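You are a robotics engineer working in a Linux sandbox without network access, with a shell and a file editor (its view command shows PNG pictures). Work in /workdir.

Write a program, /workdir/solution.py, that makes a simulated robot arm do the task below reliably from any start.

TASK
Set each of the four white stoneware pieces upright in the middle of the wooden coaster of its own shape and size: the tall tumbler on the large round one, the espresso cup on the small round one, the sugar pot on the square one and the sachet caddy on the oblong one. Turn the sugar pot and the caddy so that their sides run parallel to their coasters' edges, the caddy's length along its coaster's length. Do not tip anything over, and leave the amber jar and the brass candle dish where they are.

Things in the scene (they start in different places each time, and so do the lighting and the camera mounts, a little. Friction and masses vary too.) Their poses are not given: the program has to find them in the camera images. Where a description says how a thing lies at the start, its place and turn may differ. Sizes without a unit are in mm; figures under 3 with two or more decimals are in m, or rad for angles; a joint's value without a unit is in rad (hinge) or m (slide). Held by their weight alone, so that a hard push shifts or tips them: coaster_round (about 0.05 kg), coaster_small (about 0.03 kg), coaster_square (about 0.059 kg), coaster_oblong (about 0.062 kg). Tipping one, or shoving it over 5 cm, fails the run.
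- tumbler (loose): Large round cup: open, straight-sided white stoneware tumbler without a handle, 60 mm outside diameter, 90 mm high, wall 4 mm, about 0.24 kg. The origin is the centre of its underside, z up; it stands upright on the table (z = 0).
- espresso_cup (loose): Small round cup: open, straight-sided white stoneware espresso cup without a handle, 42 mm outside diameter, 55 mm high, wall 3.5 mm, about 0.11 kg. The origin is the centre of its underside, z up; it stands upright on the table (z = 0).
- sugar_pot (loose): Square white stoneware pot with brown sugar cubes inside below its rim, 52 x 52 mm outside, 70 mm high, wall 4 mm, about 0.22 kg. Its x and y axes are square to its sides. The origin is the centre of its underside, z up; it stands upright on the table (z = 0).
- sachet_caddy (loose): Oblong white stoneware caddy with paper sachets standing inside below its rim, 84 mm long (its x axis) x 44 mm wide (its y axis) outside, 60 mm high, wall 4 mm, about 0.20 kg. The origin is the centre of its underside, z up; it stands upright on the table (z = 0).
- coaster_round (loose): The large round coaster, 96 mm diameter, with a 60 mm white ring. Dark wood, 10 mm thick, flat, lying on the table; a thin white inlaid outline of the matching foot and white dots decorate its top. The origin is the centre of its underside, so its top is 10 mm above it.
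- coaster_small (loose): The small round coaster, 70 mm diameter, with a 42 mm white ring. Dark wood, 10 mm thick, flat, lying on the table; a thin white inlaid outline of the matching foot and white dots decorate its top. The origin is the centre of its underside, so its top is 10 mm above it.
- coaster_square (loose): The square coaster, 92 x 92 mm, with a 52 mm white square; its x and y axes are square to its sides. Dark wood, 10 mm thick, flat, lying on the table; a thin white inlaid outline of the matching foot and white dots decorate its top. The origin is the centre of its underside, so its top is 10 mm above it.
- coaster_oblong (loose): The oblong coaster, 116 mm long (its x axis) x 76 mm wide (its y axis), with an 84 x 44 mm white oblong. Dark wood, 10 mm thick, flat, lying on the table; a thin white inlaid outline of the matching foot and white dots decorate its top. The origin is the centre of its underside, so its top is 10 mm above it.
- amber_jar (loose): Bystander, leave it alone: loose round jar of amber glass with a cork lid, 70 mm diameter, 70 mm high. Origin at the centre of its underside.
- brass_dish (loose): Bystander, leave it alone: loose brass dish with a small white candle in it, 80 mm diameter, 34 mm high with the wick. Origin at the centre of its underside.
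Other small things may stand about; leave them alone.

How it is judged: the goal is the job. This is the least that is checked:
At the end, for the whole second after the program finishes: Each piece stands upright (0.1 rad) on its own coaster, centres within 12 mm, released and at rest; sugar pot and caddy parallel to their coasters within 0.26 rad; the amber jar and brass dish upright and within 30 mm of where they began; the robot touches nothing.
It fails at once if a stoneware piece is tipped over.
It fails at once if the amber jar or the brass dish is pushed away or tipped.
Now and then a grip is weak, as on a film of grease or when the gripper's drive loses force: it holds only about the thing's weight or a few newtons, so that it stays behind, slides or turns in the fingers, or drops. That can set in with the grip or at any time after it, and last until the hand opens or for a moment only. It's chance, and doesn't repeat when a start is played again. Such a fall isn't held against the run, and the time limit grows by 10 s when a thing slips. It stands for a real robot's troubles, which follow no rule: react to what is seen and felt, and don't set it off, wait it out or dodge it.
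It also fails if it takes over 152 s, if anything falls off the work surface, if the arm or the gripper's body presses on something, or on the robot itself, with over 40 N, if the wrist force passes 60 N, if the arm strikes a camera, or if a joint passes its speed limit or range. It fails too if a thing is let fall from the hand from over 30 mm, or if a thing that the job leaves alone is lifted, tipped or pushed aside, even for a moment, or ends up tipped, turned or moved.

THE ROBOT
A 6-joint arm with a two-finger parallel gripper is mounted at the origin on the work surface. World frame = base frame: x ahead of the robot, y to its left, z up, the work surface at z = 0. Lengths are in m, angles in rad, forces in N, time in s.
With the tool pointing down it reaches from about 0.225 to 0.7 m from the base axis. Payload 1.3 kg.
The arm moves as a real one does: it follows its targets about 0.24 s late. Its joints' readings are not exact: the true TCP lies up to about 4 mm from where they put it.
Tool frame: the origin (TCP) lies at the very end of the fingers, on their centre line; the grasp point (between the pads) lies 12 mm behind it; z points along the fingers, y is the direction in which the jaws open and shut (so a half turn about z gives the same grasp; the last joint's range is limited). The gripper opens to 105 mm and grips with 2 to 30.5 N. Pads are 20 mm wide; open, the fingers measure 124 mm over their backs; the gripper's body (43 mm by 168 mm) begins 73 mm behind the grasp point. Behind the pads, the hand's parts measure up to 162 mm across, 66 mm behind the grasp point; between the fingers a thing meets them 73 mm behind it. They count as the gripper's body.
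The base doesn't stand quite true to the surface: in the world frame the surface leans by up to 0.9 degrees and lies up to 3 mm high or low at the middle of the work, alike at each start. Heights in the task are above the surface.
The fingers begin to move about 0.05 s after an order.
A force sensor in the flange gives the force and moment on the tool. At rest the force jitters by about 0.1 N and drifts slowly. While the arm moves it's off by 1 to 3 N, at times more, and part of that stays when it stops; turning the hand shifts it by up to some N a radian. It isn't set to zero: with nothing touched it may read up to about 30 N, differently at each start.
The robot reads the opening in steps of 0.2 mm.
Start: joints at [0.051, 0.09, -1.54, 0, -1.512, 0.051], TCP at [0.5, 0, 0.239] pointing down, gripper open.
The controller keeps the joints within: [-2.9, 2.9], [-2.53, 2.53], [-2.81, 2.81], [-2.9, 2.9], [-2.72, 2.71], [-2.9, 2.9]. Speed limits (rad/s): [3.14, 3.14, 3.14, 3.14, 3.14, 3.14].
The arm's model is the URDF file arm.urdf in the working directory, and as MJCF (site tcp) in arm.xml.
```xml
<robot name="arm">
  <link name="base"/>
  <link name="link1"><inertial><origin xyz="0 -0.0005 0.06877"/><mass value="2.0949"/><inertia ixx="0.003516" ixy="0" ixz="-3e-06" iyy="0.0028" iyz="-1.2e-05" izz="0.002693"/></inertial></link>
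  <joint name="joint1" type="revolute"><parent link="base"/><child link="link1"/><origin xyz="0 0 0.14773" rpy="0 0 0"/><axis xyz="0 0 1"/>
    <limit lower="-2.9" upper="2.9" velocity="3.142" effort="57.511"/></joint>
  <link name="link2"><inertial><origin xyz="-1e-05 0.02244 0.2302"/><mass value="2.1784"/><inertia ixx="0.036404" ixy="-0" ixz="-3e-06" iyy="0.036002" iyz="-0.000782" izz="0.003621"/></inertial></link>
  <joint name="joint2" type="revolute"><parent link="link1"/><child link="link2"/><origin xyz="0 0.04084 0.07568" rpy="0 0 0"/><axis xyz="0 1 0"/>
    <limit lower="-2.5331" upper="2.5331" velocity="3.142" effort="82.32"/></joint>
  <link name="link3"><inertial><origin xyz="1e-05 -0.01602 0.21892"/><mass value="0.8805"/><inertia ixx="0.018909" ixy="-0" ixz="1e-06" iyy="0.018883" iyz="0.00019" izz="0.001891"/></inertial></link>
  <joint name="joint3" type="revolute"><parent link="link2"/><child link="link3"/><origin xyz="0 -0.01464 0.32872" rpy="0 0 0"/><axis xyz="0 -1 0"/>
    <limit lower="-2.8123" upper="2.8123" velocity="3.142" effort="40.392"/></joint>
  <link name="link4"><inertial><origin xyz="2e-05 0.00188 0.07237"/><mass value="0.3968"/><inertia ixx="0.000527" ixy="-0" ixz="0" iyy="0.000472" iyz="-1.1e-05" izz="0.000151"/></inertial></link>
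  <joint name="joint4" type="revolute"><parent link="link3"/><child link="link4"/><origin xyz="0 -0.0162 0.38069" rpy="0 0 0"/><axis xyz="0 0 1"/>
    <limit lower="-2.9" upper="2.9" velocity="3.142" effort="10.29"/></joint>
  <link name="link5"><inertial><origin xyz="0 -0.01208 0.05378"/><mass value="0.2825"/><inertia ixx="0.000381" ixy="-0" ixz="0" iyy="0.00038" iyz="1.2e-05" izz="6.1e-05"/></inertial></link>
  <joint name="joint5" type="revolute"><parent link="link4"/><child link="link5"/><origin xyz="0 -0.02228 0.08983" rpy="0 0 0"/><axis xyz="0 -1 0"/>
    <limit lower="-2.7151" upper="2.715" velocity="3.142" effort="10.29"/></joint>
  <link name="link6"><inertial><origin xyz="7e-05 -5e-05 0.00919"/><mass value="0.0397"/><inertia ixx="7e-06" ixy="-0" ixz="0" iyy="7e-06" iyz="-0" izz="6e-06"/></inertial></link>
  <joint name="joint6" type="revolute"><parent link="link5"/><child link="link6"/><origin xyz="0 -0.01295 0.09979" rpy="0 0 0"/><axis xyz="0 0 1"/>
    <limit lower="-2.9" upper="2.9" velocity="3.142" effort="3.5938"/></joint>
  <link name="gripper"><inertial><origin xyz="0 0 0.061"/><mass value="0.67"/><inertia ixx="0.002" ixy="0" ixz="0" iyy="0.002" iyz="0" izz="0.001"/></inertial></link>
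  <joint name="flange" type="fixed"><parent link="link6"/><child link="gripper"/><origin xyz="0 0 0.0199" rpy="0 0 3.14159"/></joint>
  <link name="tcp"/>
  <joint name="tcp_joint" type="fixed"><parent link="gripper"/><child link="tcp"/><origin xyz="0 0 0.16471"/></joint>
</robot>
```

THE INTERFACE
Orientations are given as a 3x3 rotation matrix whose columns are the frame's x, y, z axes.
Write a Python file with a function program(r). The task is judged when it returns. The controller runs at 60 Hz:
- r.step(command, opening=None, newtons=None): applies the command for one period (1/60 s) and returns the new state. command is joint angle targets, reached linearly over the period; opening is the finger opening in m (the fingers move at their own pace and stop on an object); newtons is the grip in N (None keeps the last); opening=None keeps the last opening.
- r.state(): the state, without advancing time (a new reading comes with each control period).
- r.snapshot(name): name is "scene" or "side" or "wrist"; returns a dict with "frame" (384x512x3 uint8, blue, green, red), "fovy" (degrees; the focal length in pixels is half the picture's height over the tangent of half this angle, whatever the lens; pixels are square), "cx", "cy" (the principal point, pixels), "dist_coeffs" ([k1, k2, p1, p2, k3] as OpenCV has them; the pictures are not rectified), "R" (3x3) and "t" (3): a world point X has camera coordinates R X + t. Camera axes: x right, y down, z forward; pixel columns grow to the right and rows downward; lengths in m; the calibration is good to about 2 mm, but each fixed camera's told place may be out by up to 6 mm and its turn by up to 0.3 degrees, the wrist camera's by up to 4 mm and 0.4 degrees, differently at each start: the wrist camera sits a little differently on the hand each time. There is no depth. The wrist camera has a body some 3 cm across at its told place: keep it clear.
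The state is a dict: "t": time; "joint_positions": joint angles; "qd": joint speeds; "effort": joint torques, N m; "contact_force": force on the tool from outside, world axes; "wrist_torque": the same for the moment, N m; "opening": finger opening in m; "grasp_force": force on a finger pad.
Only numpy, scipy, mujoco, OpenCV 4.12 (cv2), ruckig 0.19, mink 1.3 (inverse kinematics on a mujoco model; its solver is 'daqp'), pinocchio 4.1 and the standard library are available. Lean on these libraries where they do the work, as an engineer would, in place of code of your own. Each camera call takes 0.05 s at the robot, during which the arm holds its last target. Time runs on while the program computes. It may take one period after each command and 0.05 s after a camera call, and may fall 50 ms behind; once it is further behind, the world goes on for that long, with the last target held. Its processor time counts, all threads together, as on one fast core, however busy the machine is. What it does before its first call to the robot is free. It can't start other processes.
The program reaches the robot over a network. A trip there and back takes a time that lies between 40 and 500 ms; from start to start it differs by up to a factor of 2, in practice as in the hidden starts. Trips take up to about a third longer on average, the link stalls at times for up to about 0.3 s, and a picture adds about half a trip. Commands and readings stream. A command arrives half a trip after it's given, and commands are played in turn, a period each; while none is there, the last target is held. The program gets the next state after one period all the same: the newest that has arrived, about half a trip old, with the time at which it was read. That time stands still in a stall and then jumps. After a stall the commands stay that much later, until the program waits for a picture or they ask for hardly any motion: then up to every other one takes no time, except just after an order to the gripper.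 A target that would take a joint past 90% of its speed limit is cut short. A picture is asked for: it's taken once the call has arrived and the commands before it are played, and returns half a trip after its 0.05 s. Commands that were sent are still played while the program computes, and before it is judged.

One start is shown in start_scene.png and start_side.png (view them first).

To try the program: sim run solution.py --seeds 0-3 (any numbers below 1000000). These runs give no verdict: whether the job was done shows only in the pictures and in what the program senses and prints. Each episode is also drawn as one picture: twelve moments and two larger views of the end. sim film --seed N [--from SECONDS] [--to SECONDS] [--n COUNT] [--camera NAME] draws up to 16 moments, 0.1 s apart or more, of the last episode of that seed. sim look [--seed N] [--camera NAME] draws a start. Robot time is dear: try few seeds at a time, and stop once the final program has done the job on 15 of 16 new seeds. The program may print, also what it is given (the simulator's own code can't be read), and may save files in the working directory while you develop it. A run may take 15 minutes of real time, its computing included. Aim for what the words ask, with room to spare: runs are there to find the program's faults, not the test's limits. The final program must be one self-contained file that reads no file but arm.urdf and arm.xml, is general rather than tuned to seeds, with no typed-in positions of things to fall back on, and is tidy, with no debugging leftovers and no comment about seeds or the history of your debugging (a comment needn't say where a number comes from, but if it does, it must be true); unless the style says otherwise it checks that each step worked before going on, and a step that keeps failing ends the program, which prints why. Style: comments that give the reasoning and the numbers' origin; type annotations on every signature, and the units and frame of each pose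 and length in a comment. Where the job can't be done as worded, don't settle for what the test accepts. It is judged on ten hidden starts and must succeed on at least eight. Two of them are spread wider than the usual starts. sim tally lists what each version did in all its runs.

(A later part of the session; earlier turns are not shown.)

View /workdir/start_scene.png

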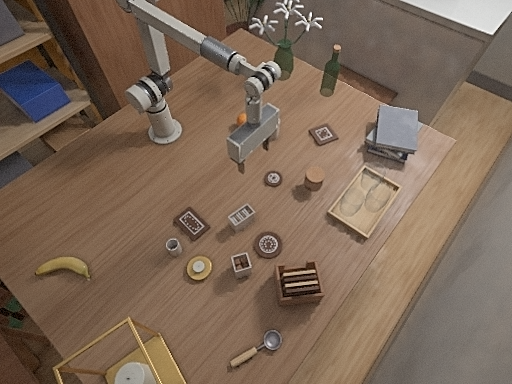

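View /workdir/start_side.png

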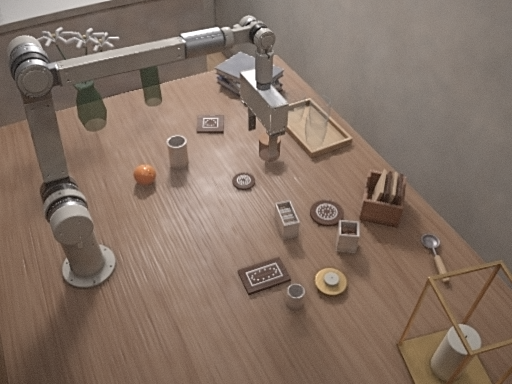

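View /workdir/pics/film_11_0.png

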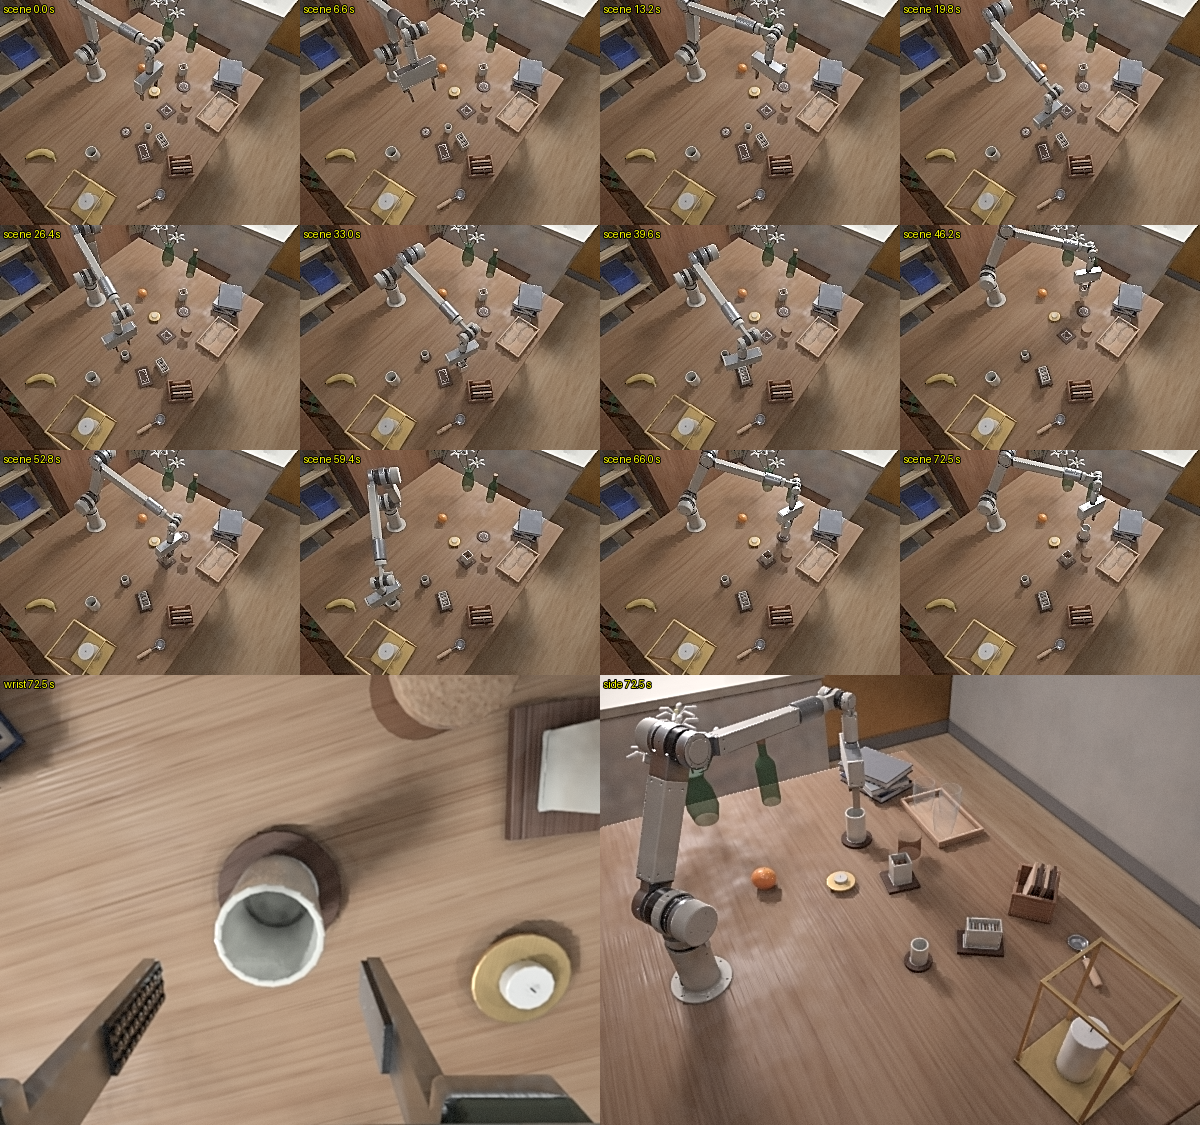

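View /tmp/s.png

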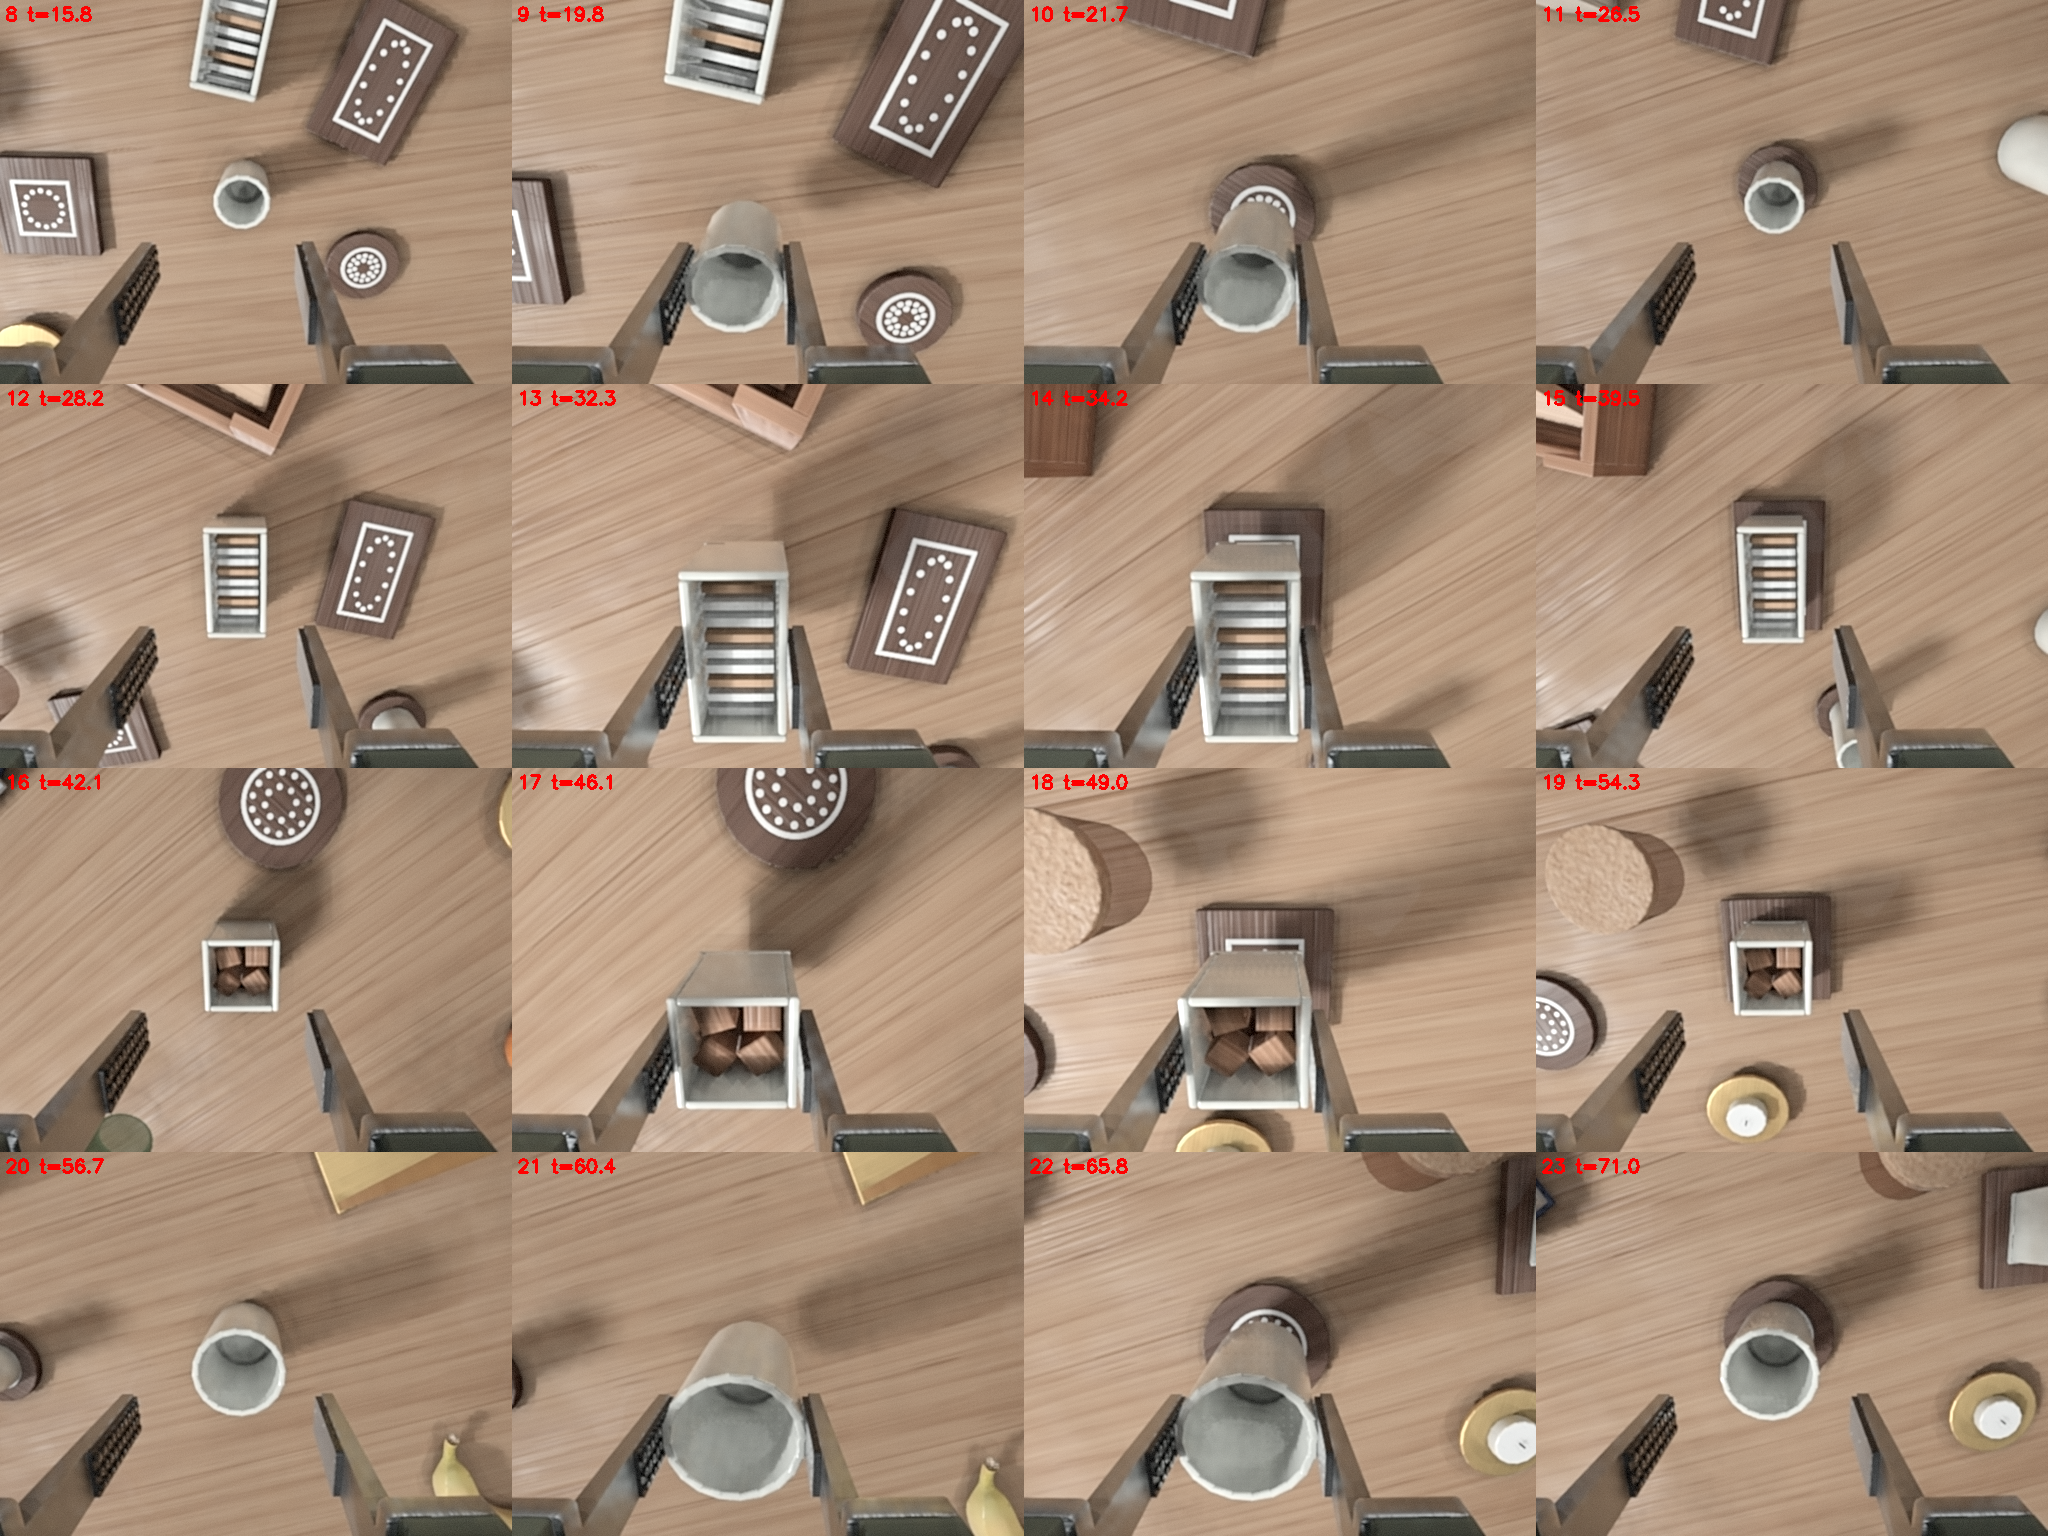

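```bash
cd /workdir; cat > dev/t6.py <<'E'
import sys,pickle,glob,time; sys.path.insert(0,'dev')
import dbg
from dbg import *
np.set_printoptions(precision=1,suppress=True,linewidth=170)
for f in sys.argv[1:]:
    S,l=pickle.load(open(f,'rb'))
    class R:
        def state(s): return l[0][3]
        def snapshot(s,n): return S[0]
    A=Arm(R()); op=lambda x:l[min(x['i'],len(l)-1)][3]['opening']
    V=[View(x,A.mount,op(x)) for x in S[:8]]; sc=Scene(); sc.survey(V); print(vector(sc.correction,0)*1e3,sc.surface*1e3, 'last q',l[-1][0].round(2).tolist())
    def mk(i,extra=0):
        v=View(S[i],A.mount,op(S[i])+extra); v.extrinsic=sc.correction@v.told; return v
    for k,pc in enumerate(PIECES):
        i=8+4*k
        if i+3>=len(S): break
        co=COASTER_OF[pc]; c0=sc.poses[co].copy()
        v=mk(i); inh=lambda v,d:(v.hand[:3,:3].T@d[:3])*1e3
        r=fit([(v,v.clear)],pc,sc.poses[pc],FREE); print(pc.name,'look free: rim shift',inh(v,along_axis(r.pose,pc.height)-along_axis(sc.poses[pc],pc.height)),(r.pose-sc.poses[pc])[3:]*1e3,round(r.quality,2))
        for j in (1,2):
            v=mk(i+j,0.02); g=vector(v.hand@matrix(pose_at(0,0,.024-pc.height)),0); r=fit([(v,v.clear)],pc,g,FREE)
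            print('  held rim',inh(v,along_axis(r.pose,pc.height)-along_axis(g,pc.height)),(vector(np.linalg.inv(v.hand)@matrix(r.pose),0)*1e3)[3:],round(r.quality,2),r.count, 'opening',op(S[i+j]))
        rim=along_axis(r.pose,pc.height); rim[3:5]=g[3:5]; sc.poses[pc]=along_axis(rim,-pc.height)
        v=mk(i+2); r=fit([sc.unhidden(v,co)],co,c0,RESTING); print('  coaster from held view',inh(v,r.pose-c0),round(r.quality,2),r.count, 'hand', inh(v,vector(v.hand,0)-c0))
        v=mk(i+3); r=fit([(v,v.clear)],pc,along_axis(c0,.01),RESTING); sc.poses[pc]=r.pose;print('  piece final',inh(v,r.pose-c0),round(r.quality,2),r.count)
        r=fit([sc.unhidden(v,co)],co,c0,RESTING); print('  coaster final',inh(v,r.pose-c0),round(r.quality,2),r.count)
E
python dev/t6.py data/r17042241.pkl data/r17041890.pkl
python - <<'E'
import pickle,numpy as np
np.set_printoptions(precision=2,suppress=True,linewidth=170)
S,l=pickle.load(open('/workdir/data/r17042241.pkl','rb'))
for i in range(S[12]['i'],S[15]['i'],8):
    c,o,n,s=l[i]; print(i,round(s['t'],2),(s['joint_positions']-c)*1e3,s['contact_force'],round(s['opening']*1e3,1),round(s['grasp_force'],1))
E
```

```text
brass dish [0.4 0.2] 0.39169588099339586 0.2 [ 0.6 -0.5]
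amber jar [0.7 0.2] 0.5105731947122418 0.2 [0.7 0.1]
[ 5.1  3.8  1.3  3.5 -7.4 -2. ] [ 0.   0.   2.4  7.6 -2.8  0. ] last q [0.57, 0.53, -1.19, 0.0, -1.41, 0.85]
espresso cup look free: rim shift [-1.2 -0.2 -1.2] [ 7.   2.5 -0.1] 0.97
  held rim [-1.5  1.7 -0.9] [-15.2  32.3  -0. ] 0.66 64 opening 0.040920000000000005
  held rim [-2.   1.6 -1.9] [-3.5 57.1 -0.2] 0.7 64 opening 0.040920000000000005
  coaster from held view [-0.9 -0.1  0. ] 0.93 60 hand [ 0.3  0.9 71. ]
  piece final [ 0.8 -0.2 10. ] 0.97 64
  coaster final [-1.4  0.1 -0. ] 0.94 45
sachet caddy look free: rim shift [-0.4 -1.1  2.7] [-21.8  -8.8  -5.6] 0.99
  held rim [ 0.   1.1 -7.1] [  6.2 -22.6   1. ] 0.84 48 opening 0.043896000000000004
  held rim [-0.1  1.  -7.7] [ 28.  -27.9  -3.3] 0.82 48 opening 0.043896000000000004
  coaster from held view [-0.  -1.4  0. ] 0.93 29 hand [-0.4  1.3 76. ]
  piece final [ 3.1  2.  10.3] 0.91 64
  coaster final [-0.8 -0.4  0. ] 0.76 46
sugar pot look free: rim shift [ 1.6 -1.5  1.9] [22.8  1.9 -3.3] 0.98
  held rim [-0.3  0.8 -0.7] [ 31.   48.8 -13.1] 0.88 64 opening 0.05208
  held rim [-0.4  1.1 -0.9] [26.8 55.7 -8.9] 0.78 64 opening 0.05208
  coaster from held view [-0.7 -1.1  0. ] 0.94 49 hand [-0.5  1.4 86.1]
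  piece final [ 0.5 -0.1 10.2] 0.94 64
  coaster final [-0.4 -0.5  0. ] 0.95 49
tumbler look free: rim shift [-1.4  0.6  1.1] [-10.8   2.2  -0.1] 0.96
  held rim [-0.1  1.3  0.7] [-8.   2.3 -0. ] 0.73 59 opening 0.058776
  held rim [-0.3  1.5  0.1] [-15.1  22.9  -0.1] 0.76 58 opening 0.058776
  coaster from held view [-0.1 -1.6  0. ] 0.96 61 hand [ -1.4   0.8 106.8]
  piece final [ 0.5  0.3 10.1] 0.95 64
  coaster final [-0.1 -1.3  0. ] 0.96 41
brass dish [ 0.6 -0. ] 0.3724373627539829 0.19 [0.2 0.2]
amber jar [0.4 0.4] 0.5500332031826547 0.23 [0.3 0.4]
[ 0.5  2.1  2.4  1.4 -3.6 -1.3] [ 0.   0.   2.2  8.6 -4.9  0. ] last q [0.94, 0.05, -1.92, 0.01, -1.16, 2.9]
espresso cup look free: rim shift [-1.1  1.   0.3] [-9.1 -7.9  0. ] 0.97
  held rim [-0.6  1.  -0.3] [-14.7  21.6   0.1] 0.89 61 opening 0.04216
  held rim [-1.5  1.3 -1.6] [-30.4  37.3   0.1] 0.77 62 opening 0.04216
  coaster from held view [-1.1 -0.   0. ] 0.96 60 hand [-0.  -0.6 71. ]
  piece final [ 2.7 -0.5 10. ] 0.96 64
  coaster final [-1.1  0.2  0. ] 0.95 46
1395 28.24 [-2.37 -5.98 -6.66  0.02  1.92 -1.99] [ 10.82  13.94 -26.15] 66.0 0.0
1403 28.36 [-1.29 -2.91 -3.04 -0.    0.74 -0.76] [ 11.26  14.23 -25.59] 66.0 0.0
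1411 28.42 [-0.93 -2.11 -1.26 -0.   -0.44 -0.48] [ 10.7   14.3  -25.35] 66.0 0.0
1419 28.42 [ -0.86  -3.04   7.63  -0.01 -10.26  -0.62] [ 10.7   14.3  -25.35] 66.0 0.0
1427 28.77 [  0.16  -4.21  29.97  -0.03 -34.16  -0.52] [ 11.16  13.95 -25.83] 66.0 0.0
1435 28.88 [  0.48 -10.05  56.81  -0.05 -66.85  -1.02] [ 11.22  14.15 -25.95] 66.0 0.0
1443 29.04 [  0.77 -18.03  81.74  -0.1  -99.63  -1.51] [ 11.01  14.24 -25.86] 66.0 0.0
1451 29.16 [   0.99  -27.84  100.7    -0.15 -123.23   -1.86] [ 11.92  13.64 -24.85] 66.0 0.0
1459 29.27 [   0.89  -38.68  103.24   -0.2  -137.9    -1.69] [ 11.27  14.24 -25.2 ] 66.0 0.0
1467 29.43 [   0.73  -44.67   86.86   -0.24 -130.7    -1.15] [ 11.3   14.11 -24.58] 66.0 0.0
1475 29.55 [   0.65  -45.24   71.35   -0.28 -116.67   -0.71] [ 11.28  14.92 -25.98] 66.0 0.0
1483 29.66 [  0.63 -39.42  53.93  -0.28 -93.61  -0.34] [ 11.6   14.22 -25.86] 66.0 0.0
1491 29.82 [  0.62 -25.35  29.4   -0.28 -55.2   -0.07] [ 11.63  15.18 -25.17] 66.0 0.0
1499 29.95 [  0.63 -14.54  15.6   -0.28 -31.12  -0.01] [ 11.45  14.72 -26.21] 66.0 0.0
1507 30.1 [  0.63  -5.5    5.83  -0.28 -12.36   0.  ] [ 11.1   14.04 -25.19] 66.0 0.0
1515 30.15 [ 0.63 -3.79  4.09 -0.28 -8.68  0.  ] [ 11.02  14.17 -25.33] 66.0 0.0
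1523 30.38 [ 0.51 -0.97  1.1  -0.7  -1.63  0.05] [ 10.9   12.58 -25.24] 44.9 0.4
1531 30.52 [ 0.51 -0.95  1.13 -0.42 -0.96  0.09] [ 10.91  14.26 -24.21] 43.9 12.0
1539 30.62 [ 0.5  -1.    1.04 -0.43 -0.77  0.08] [ 10.09  14.3  -22.99] 43.9 12.0
1547 30.75 [ 0.5   0.33 -0.15 -0.43  2.02  0.06] [ 10.1   14.5  -22.22] 43.9 12.0
1555 30.91 [ 0.41  6.99 -6.15 -0.23 14.81 -0.06] [  9.8   14.76 -21.42] 43.9 12.0
1563 31.02 [  0.33  17.6  -17.19  -0.02  36.49  -0.25] [ 10.16  14.89 -21.3 ] 43.9 12.0
1571 31.18 [  0.25  26.9  -28.76   0.15  57.2   -0.35] [ 12.82  14.85 -22.92] 43.9 12.0
1579 31.31 [ -0.12  31.27 -34.43   0.14  56.52  -0.46] [ 12.8   14.65 -26.41] 43.9 12.0
1587 31.44 [ -0.27  25.94 -29.76   0.16  39.17  -0.47] [ 10.96  14.06 -28.24] 43.9 12.0
1595 31.56 [ -0.27  14.71 -16.64   0.15  23.46  -0.46] [ 11.32  14.17 -27.83] 43.9 12.0
1603 31.71 [-0.27  4.84 -5.7   0.15  9.26 -0.14] [ 10.97  14.52 -28.07] 43.9 12.0
1611 31.82 [-0.27  2.13 -2.85  0.15  4.23 -0.07] [ 11.74  14.4  -27.74] 43.9 12.0
1619 32.38 [-0.23  0.84  0.98  0.15 -0.34 -0.02] [ 11.18  14.35 -28.1 ] 43.9 12.0
1627 32.51 [ 0.77 19.51 29.18  0.14 -9.77 -1.7 ] [ 11.38  14.57 -28.16] 43.9 12.0
1635 32.62 [  9.42  67.96 101.37   0.08 -33.37  -9.68] [ 11.45  14.1  -28.22] 43.9 12.0
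1643 32.78 [ 42.3  103.35 158.35  -0.02 -51.16 -16.48] [ 11.46  14.07 -27.39] 43.9 12.0
1651 32.93 [ 84.3   86.13 131.27  -0.06 -41.54 -21.55] [ 12.1   14.04 -27.78] 43.9 12.0
1659 33.01 [120.71  45.6   70.99  -0.07 -22.88 -40.3 ] [ 11.57  14.75 -28.02] 43.9 12.0
1667 33.18 [117.14 -16.65 -19.66  -0.08   5.22 -27.72] [ 12.91  15.43 -26.86] 43.9 12.0
1675 33.33 [ 87.66 -34.41 -46.39  -0.11  14.08  -6.42] [ 13.36  13.98 -28.29] 43.9 12.0
1683 33.46 [ 50.35 -31.29 -40.03  -0.14  12.76   4.9 ] [ 12.63  14.51 -27.89] 43.9 12.0
1691 33.6 [ 21.33 -16.37 -19.53  -0.15   6.56   5.94] [ 13.73  12.8  -27.82] 43.9 12.0
1699 33.72 [ 9.05 -7.29 -8.98 -0.14  3.15  4.05] [ 13.23  13.42 -27.81] 43.9 12.0
1707 33.86 [ 3.46 -2.47 -3.32 -0.12  1.19  1.77] [ 13.13  13.18 -27.46] 43.9 12.0
1715 34.3 [ 0.39 -0.13 -0.17 -0.12  0.06  0.15] [ 13.09  13.34 -27.76] 43.9 12.0
1723 34.39 [ 0.23 -0.19  0.06 -0.12 -0.24  0.1 ] [ 12.98  13.44 -27.56] 43.9 12.0
1731 34.58 [ 0.15 -2.1   2.65 -0.13 -4.74  0.17] [ 13.3   13.07 -27.68] 43.9 12.0
1739 34.68 [  0.32  -7.47   9.1   -0.15 -16.57   0.46] [ 13.25  13.08 -27.53] 43.9 12.0
1747 34.83 [  0.51 -14.95  17.2   -0.18 -32.24   0.78] [ 13.27  13.49 -27.29] 43.9 12.0
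1755 34.96 [  0.44 -20.68  23.45  -0.21 -44.44   0.81] [ 13.09  13.08 -27.68] 43.9 12.0
1763 35.1 [  0.27 -20.39  25.65  -0.24 -41.36   0.61] [ 13.61  13.05 -26.83] 43.9 12.0
1771 35.18 [  0.15 -17.44  21.67  -0.23 -34.64   0.44] [ 12.75  13.21 -26.78] 43.9 12.0
1779 35.36 [ -0.02  -8.72   9.87  -0.05 -18.04   0.16] [ 13.03  12.89 -27.08] 43.9 12.0
1787 35.5 [ -0.14  -6.21   7.27  -0.04 -10.57  -0.  ] [ 11.24  13.3  -19.89] 43.9 12.0
1795 35.63 [-0.14 -6.45  7.56 -0.12 -6.89  0.01] [ 10.59  13.54 -17.76] 43.9 12.0
1803 35.76 [-0.15 -6.35  7.68 -0.15 -4.9   0.01] [ 10.5   13.95 -16.35] 43.9 12.0
1811 35.9 [-0.14 -6.27  7.78 -0.16 -3.52  0.02] [  9.57  13.76 -15.03] 43.9 12.0
1819 36.0 [-0.15 -6.24  7.81 -0.17 -2.96  0.02] [  9.64  13.85 -14.6 ] 43.9 12.0
1827 36.15 [-0.14 -6.24  7.8  -0.17 -2.86  0.03] [  9.08  13.95 -14.42] 43.9 12.0
1835 36.31 [-0.14 -6.25  7.79 -0.17 -2.86  0.03] [  9.3   13.93 -14.21] 43.9 12.0
1843 36.43 [-0.15 -6.25  7.79 -0.17 -2.85  0.03] [  9.42  14.09 -14.44] 43.9 12.0
1851 36.52 [-0.14 -6.24  7.79 -0.17 -2.86  0.02] [  9.4   13.86 -14.54] 43.9 12.0
1859 36.68 [-0.14 -6.25  7.79 -0.17 -2.86  0.03] [  9.08  13.98 -14.48] 43.9 12.0
1867 36.82 [-0.14 -6.25  7.79 -0.17 -2.86  0.03] [  9.4   14.   -14.53] 43.9 12.0
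1875 36.92 [-0.14 -6.25  7.79 -0.17 -2.85  0.02] [  9.31  14.19 -14.26] 43.9 12.0
1883 37.08 [-0.15 -6.25  7.79 -0.17 -2.85  0.03] [  8.91  14.05 -14.55] 43.9 12.0
1891 37.23 [-0.14 -6.25  7.79 -0.17 -2.85  0.02] [  9.09  14.35 -14.27] 43.9 12.0
1899 37.38 [-0.15 -6.25  7.79 -0.17 -2.85  0.02] [  9.53  14.05 -14.29] 43.9 12.0
1907 37.49 [-0.14 -6.25  7.79 -0.17 -2.85  0.03] [  9.06  13.82 -14.54] 43.9 12.0
1915 37.62 [-0.15 -3.93  4.68 -0.02  0.56  0.  ] [ 13.16  12.56 -25.7 ] 50.1 0.0
1923 37.77 [-0.14  0.99 -0.77 -0.    0.88  0.  ] [ 13.04  12.82 -25.47] 65.2 0.0
1931 37.9 [-0.08  5.74 -4.74  0.01  9.5  -0.02] [ 12.93  12.92 -25.13] 66.0 0.0
1939 38.04 [  0.1   18.97 -17.97   0.07  35.96  -0.07] [ 13.06  13.1  -25.26] 66.0 0.0
1947 38.17 [  0.26  37.46 -42.65   0.15  77.71  -0.28] [ 13.23  12.84 -25.21] 66.0 0.0
1955 38.28 [  0.27  53.28 -73.86   0.24 115.84  -0.66] [ 13.2   13.38 -27.21] 66.0 0.0
1963 38.42 [  0.27  52.05 -89.35   0.28 130.39  -0.97] [ 12.69  12.61 -26.41] 66.0 0.0
1971 38.57 [  0.27  35.07 -76.73   0.29 108.25  -1.12] [ 12.77  13.67 -25.76] 66.0 0.0
1979 38.7 [  0.27  19.57 -50.66   0.29  70.04  -1.14] [ 13.84  12.79 -26.68] 66.0 0.0
1987 38.81 [  0.26  10.45 -29.78   0.29  41.15  -1.14] [ 12.99  13.22 -26.08] 66.0 0.0
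1995 38.97 [  0.27   3.31 -10.38   0.29  14.82  -1.14] [ 13.18  13.57 -26.07] 66.0 0.0
2003 39.08 [ 0.26  1.61 -4.94  0.3   6.65 -0.71] [ 13.04  13.52 -26.35] 66.0 0.0
```

```bash
cd /workdir; cat > dev/t7.py <<'E'
import sys,pickle,glob,time; sys.path.insert(0,'dev')
from dbg import *
np.set_printoptions(precision=1,suppress=True,linewidth=170)
S,l=pickle.load(open('data/r17041890.pkl','rb'))
class R:
    def state(s): return l[0][3]
    def snapshot(s,n): return S[0]
A=Arm(R())
def fk(q): A.state={'joint_positions':q}; return A.reading()
ref=fk(l[S[11]['i']-1][0])
for i in range(S[10]['i'],S[11]['i'],10):
    c,o,n,s=l[i]; print(i,round(s['t'],2),(fk(c)-ref)[:3]*1e3,(fk(s['joint_positions'])-ref)*1e3,s['contact_force'],round(s['opening']*1e3,1),round(s['grasp_force'],1))
cv2.imwrite('/tmp/z.png',np.vstack([np.hstack([cv2.resize(S[i]['frame'][130:370,110:350],None,fx=3.5,fy=3.5,interpolation=cv2.INTER_CUBIC) for i in r]) for r in ((9,10),(11,13))]))
E
python dev/t7.py
```

View /tmp/z.png

```text
1202 24.26 [ -1.6   0.3 -74. ] [ -1.6  -0.2 -74.   -0.1   0.   -0.3] [  4.8 -11.5  -7.8] 42.2 12.0
1212 24.44 [ -1.6   0.3 -74. ] [ -1.6   0.1 -74.   -0.1  -0.   -0.1] [  4.8 -11.5  -8.1] 42.2 12.0
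1222 24.62 [ -1.4   0.3 -75.6] [ -1.6   0.2 -74.   -0.   -0.   -0. ] [  4.5 -11.2  -8. ] 42.2 12.0
1232 24.77 [ -0.6   0.2 -83.1] [ -1.6   0.2 -74.   -0.1   0.    0. ] [  4.9 -11.6  -7.8] 42.2 12.0
1242 24.95 [  0.1   0.2 -93.6] [ -1.6   0.2 -74.9  -0.5   0.7   0. ] [  4.8 -11.3  -7.9] 42.2 12.0
1252 25.12 [   0.1    0.3 -100.2] [  0.2   1.4 -78.7   1.7  -2.7  -0. ] [  4.8 -11.2  -7.4] 42.2 12.0
1262 25.28 [   0.1    0.3 -101.3] [  0.7   1.7 -86.2   1.8  -2.9   0.4] [  5.4 -11.1  -7.3] 42.2 12.0
1272 25.43 [   0.1    0.3 -101.6] [ -0.1   1.2 -94.5   0.1  -0.4   1.2] [  5.  -11.2  -7. ] 42.2 12.0
1282 25.62 [   0.2    0.3 -102.4] [ -0.2   0.9 -99.5  -0.2   0.1   1.2] [  5.  -10.9  -7.7] 42.2 12.0
1292 25.78 [   0.2    0.3 -102.5] [   0.1    0.6 -100.8    0.    -0.3    0.5] [  4.9 -10.9  -7.2] 42.2 12.0
1302 25.95 [   0.2    0.3 -102.5] [   0.2    0.3 -101.7   -0.    -0.3    0.2] [  5.1 -10.7  -7.1] 42.2 12.0
1312 26.12 [   0.2    0.3 -102.5] [   0.2    0.2 -102.2   -0.1   -0.2    0.1] [  5.  -11.2  -7.5] 42.2 12.0
1322 26.28 [   0.2    0.3 -102.5] [   0.2    0.2 -102.4   -0.1   -0.2    0.1] [  4.9 -11.   -7.6] 42.2 12.0
1332 26.44 [   0.2    0.3 -103.2] [   0.2    0.2 -102.5   -0.1   -0.1    0.1] [  5.  -11.2  -7.6] 42.2 12.0
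1342 26.61 [   0.2    0.3 -103.7] [   0.2    0.2 -102.5   -0.1   -0.1    0.1] [  4.7 -11.2  -7.9] 42.2 12.0
1352 26.77 [   0.2    0.3 -103.7] [   0.2    0.2 -102.8   -0.1   -0.2    0.1] [  4.7 -11.3  -7.5] 42.2 12.0
1362 26.94 [   0.2    0.3 -103.7] [   0.2    0.2 -103.4   -0.2   -0.1    0.1] [  4.7 -11.   -7.7] 42.2 12.0
1372 27.1 [   0.2    0.3 -103.7] [   0.2    0.2 -103.6   -0.2   -0.1    0.1] [  4.8 -11.3  -7.5] 42.2 12.0
1382 27.29 [   0.2    0.3 -104.1] [   0.2    0.3 -103.6   -0.1   -0.2    0.1] [  5.1 -11.1  -7.3] 42.2 12.0
1392 27.44 [   0.2    0.3 -104.8] [   0.3    0.3 -103.6   -0.    -0.3    0.1] [  4.7 -11.   -6.9] 42.2 12.0
1402 27.62 [   0.2    0.3 -104.9] [   0.4    0.4 -103.6    0.2   -0.5    0. ] [  4.9 -11.5  -5.9] 42.2 12.0
1412 27.77 [   0.2    0.3 -104.9] [   0.6    0.5 -103.6    0.6   -1.2    0. ] [  4.2 -11.7  -3.8] 42.2 12.0
1422 27.95 [   0.2    0.3 -104.9] [   0.8    0.6 -103.7    1.    -1.7    0. ] [  3.9 -11.8  -2.4] 42.2 12.0
1432 28.12 [   0.2    0.3 -104.9] [   0.9    0.7 -103.7    1.1   -1.9    0. ] [  3.9 -12.2  -1. ] 42.2 12.0
1442 28.27 [   0.2    0.3 -104.9] [   0.9    0.7 -103.7    1.1   -1.9    0. ] [  3.9 -12.   -0.6] 42.2 12.0
1452 28.46 [   0.2    0.3 -104.9] [   0.9    0.7 -103.7    1.1   -1.9    0. ] [  3.9 -12.1  -0.9] 42.2 12.0
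1462 28.62 [   0.2    0.3 -104.9] [   0.9    0.7 -103.7    1.1   -1.9    0. ] [  4.1 -11.9  -0.7] 42.2 12.0
1472 28.77 [   0.2    0.3 -104.9] [   0.9    0.7 -103.7    1.1   -1.9    0. ] [  3.8 -12.4  -1. ] 42.2 12.0
1482 28.95 [   0.2    0.3 -104.9] [   0.9    0.7 -103.7    1.1   -1.9    0. ] [  4.1 -11.9  -0.7] 42.2 12.0
1492 29.11 [   0.2    0.3 -104.9] [   0.9    0.7 -103.7    1.1   -1.9    0. ] [  3.9 -12.   -0.7] 42.2 12.0
1502 29.28 [   0.2    0.3 -104.9] [   0.9    0.7 -103.7    1.1   -1.9    0. ] [  4.2 -11.9  -0.9] 42.2 12.0
1512 29.44 [   0.2    0.3 -104.9] [   0.9    0.7 -103.7    1.1   -1.9    0. ] [  4.  -12.1  -0.9] 42.2 12.0
1522 29.57 [   0.2    0.3 -104.9] [  -0.2    0.1 -105.7   -0.5    1.    -0.1] [  5.3 -11.2  -6.4] 58.3 0.0
1532 29.77 [   0.2    0.3 -103.4] [  -0.5   -0.1 -106.2   -1.     1.8   -0.1] [  4.7 -11.   -6.3] 64.0 0.0
1542 29.93 [  0.1   0.2 -89.5] [  -0.5   -0.1 -106.2   -1.     1.8   -0.1] [  4.9 -11.2  -6.4] 64.0 0.0
1552 30.12 [  0.   0. -61.] [  -0.8   -0.3 -106.1   -1.7    2.9   -0.1] [  5.4 -10.8  -6.1] 64.0 0.0
1562 30.28 [ -0.   -0.  -29.1] [  -3.4   -2.  -101.4   -7.1   11.2   -0.1] [  4.8 -11.3  -7.6] 64.0 0.0
1572 30.44 [-0.  -0.  -6.8] [ -1.3  -0.6 -78.4  -3.3   5.5   0.1] [  5.8 -11.1  -6.7] 64.0 0.0
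1582 30.57 [-0.  -0.  -0.1] [ -0.4   0.1 -55.8  -1.2   2.5   0.4] [  5.9 -11.5  -7.4] 64.0 0.0
1592 30.79 [0. 0. 0.] [ -0.    0.3 -22.5  -0.2   1.2   0.7] [  4.4 -12.   -5.9] 64.0 0.0
1602 30.94 [0. 0. 0.] [ 0.1  0.4 -8.4  0.6  0.1  0.8] [  5.  -11.3  -7.5] 64.0 0.0
1612 31.11 [0. 0. 0.] [-0.1  0.1 -2.7  0.2  0.7  0.6] [  4.9 -10.9  -7.4] 64.0 0.0
```

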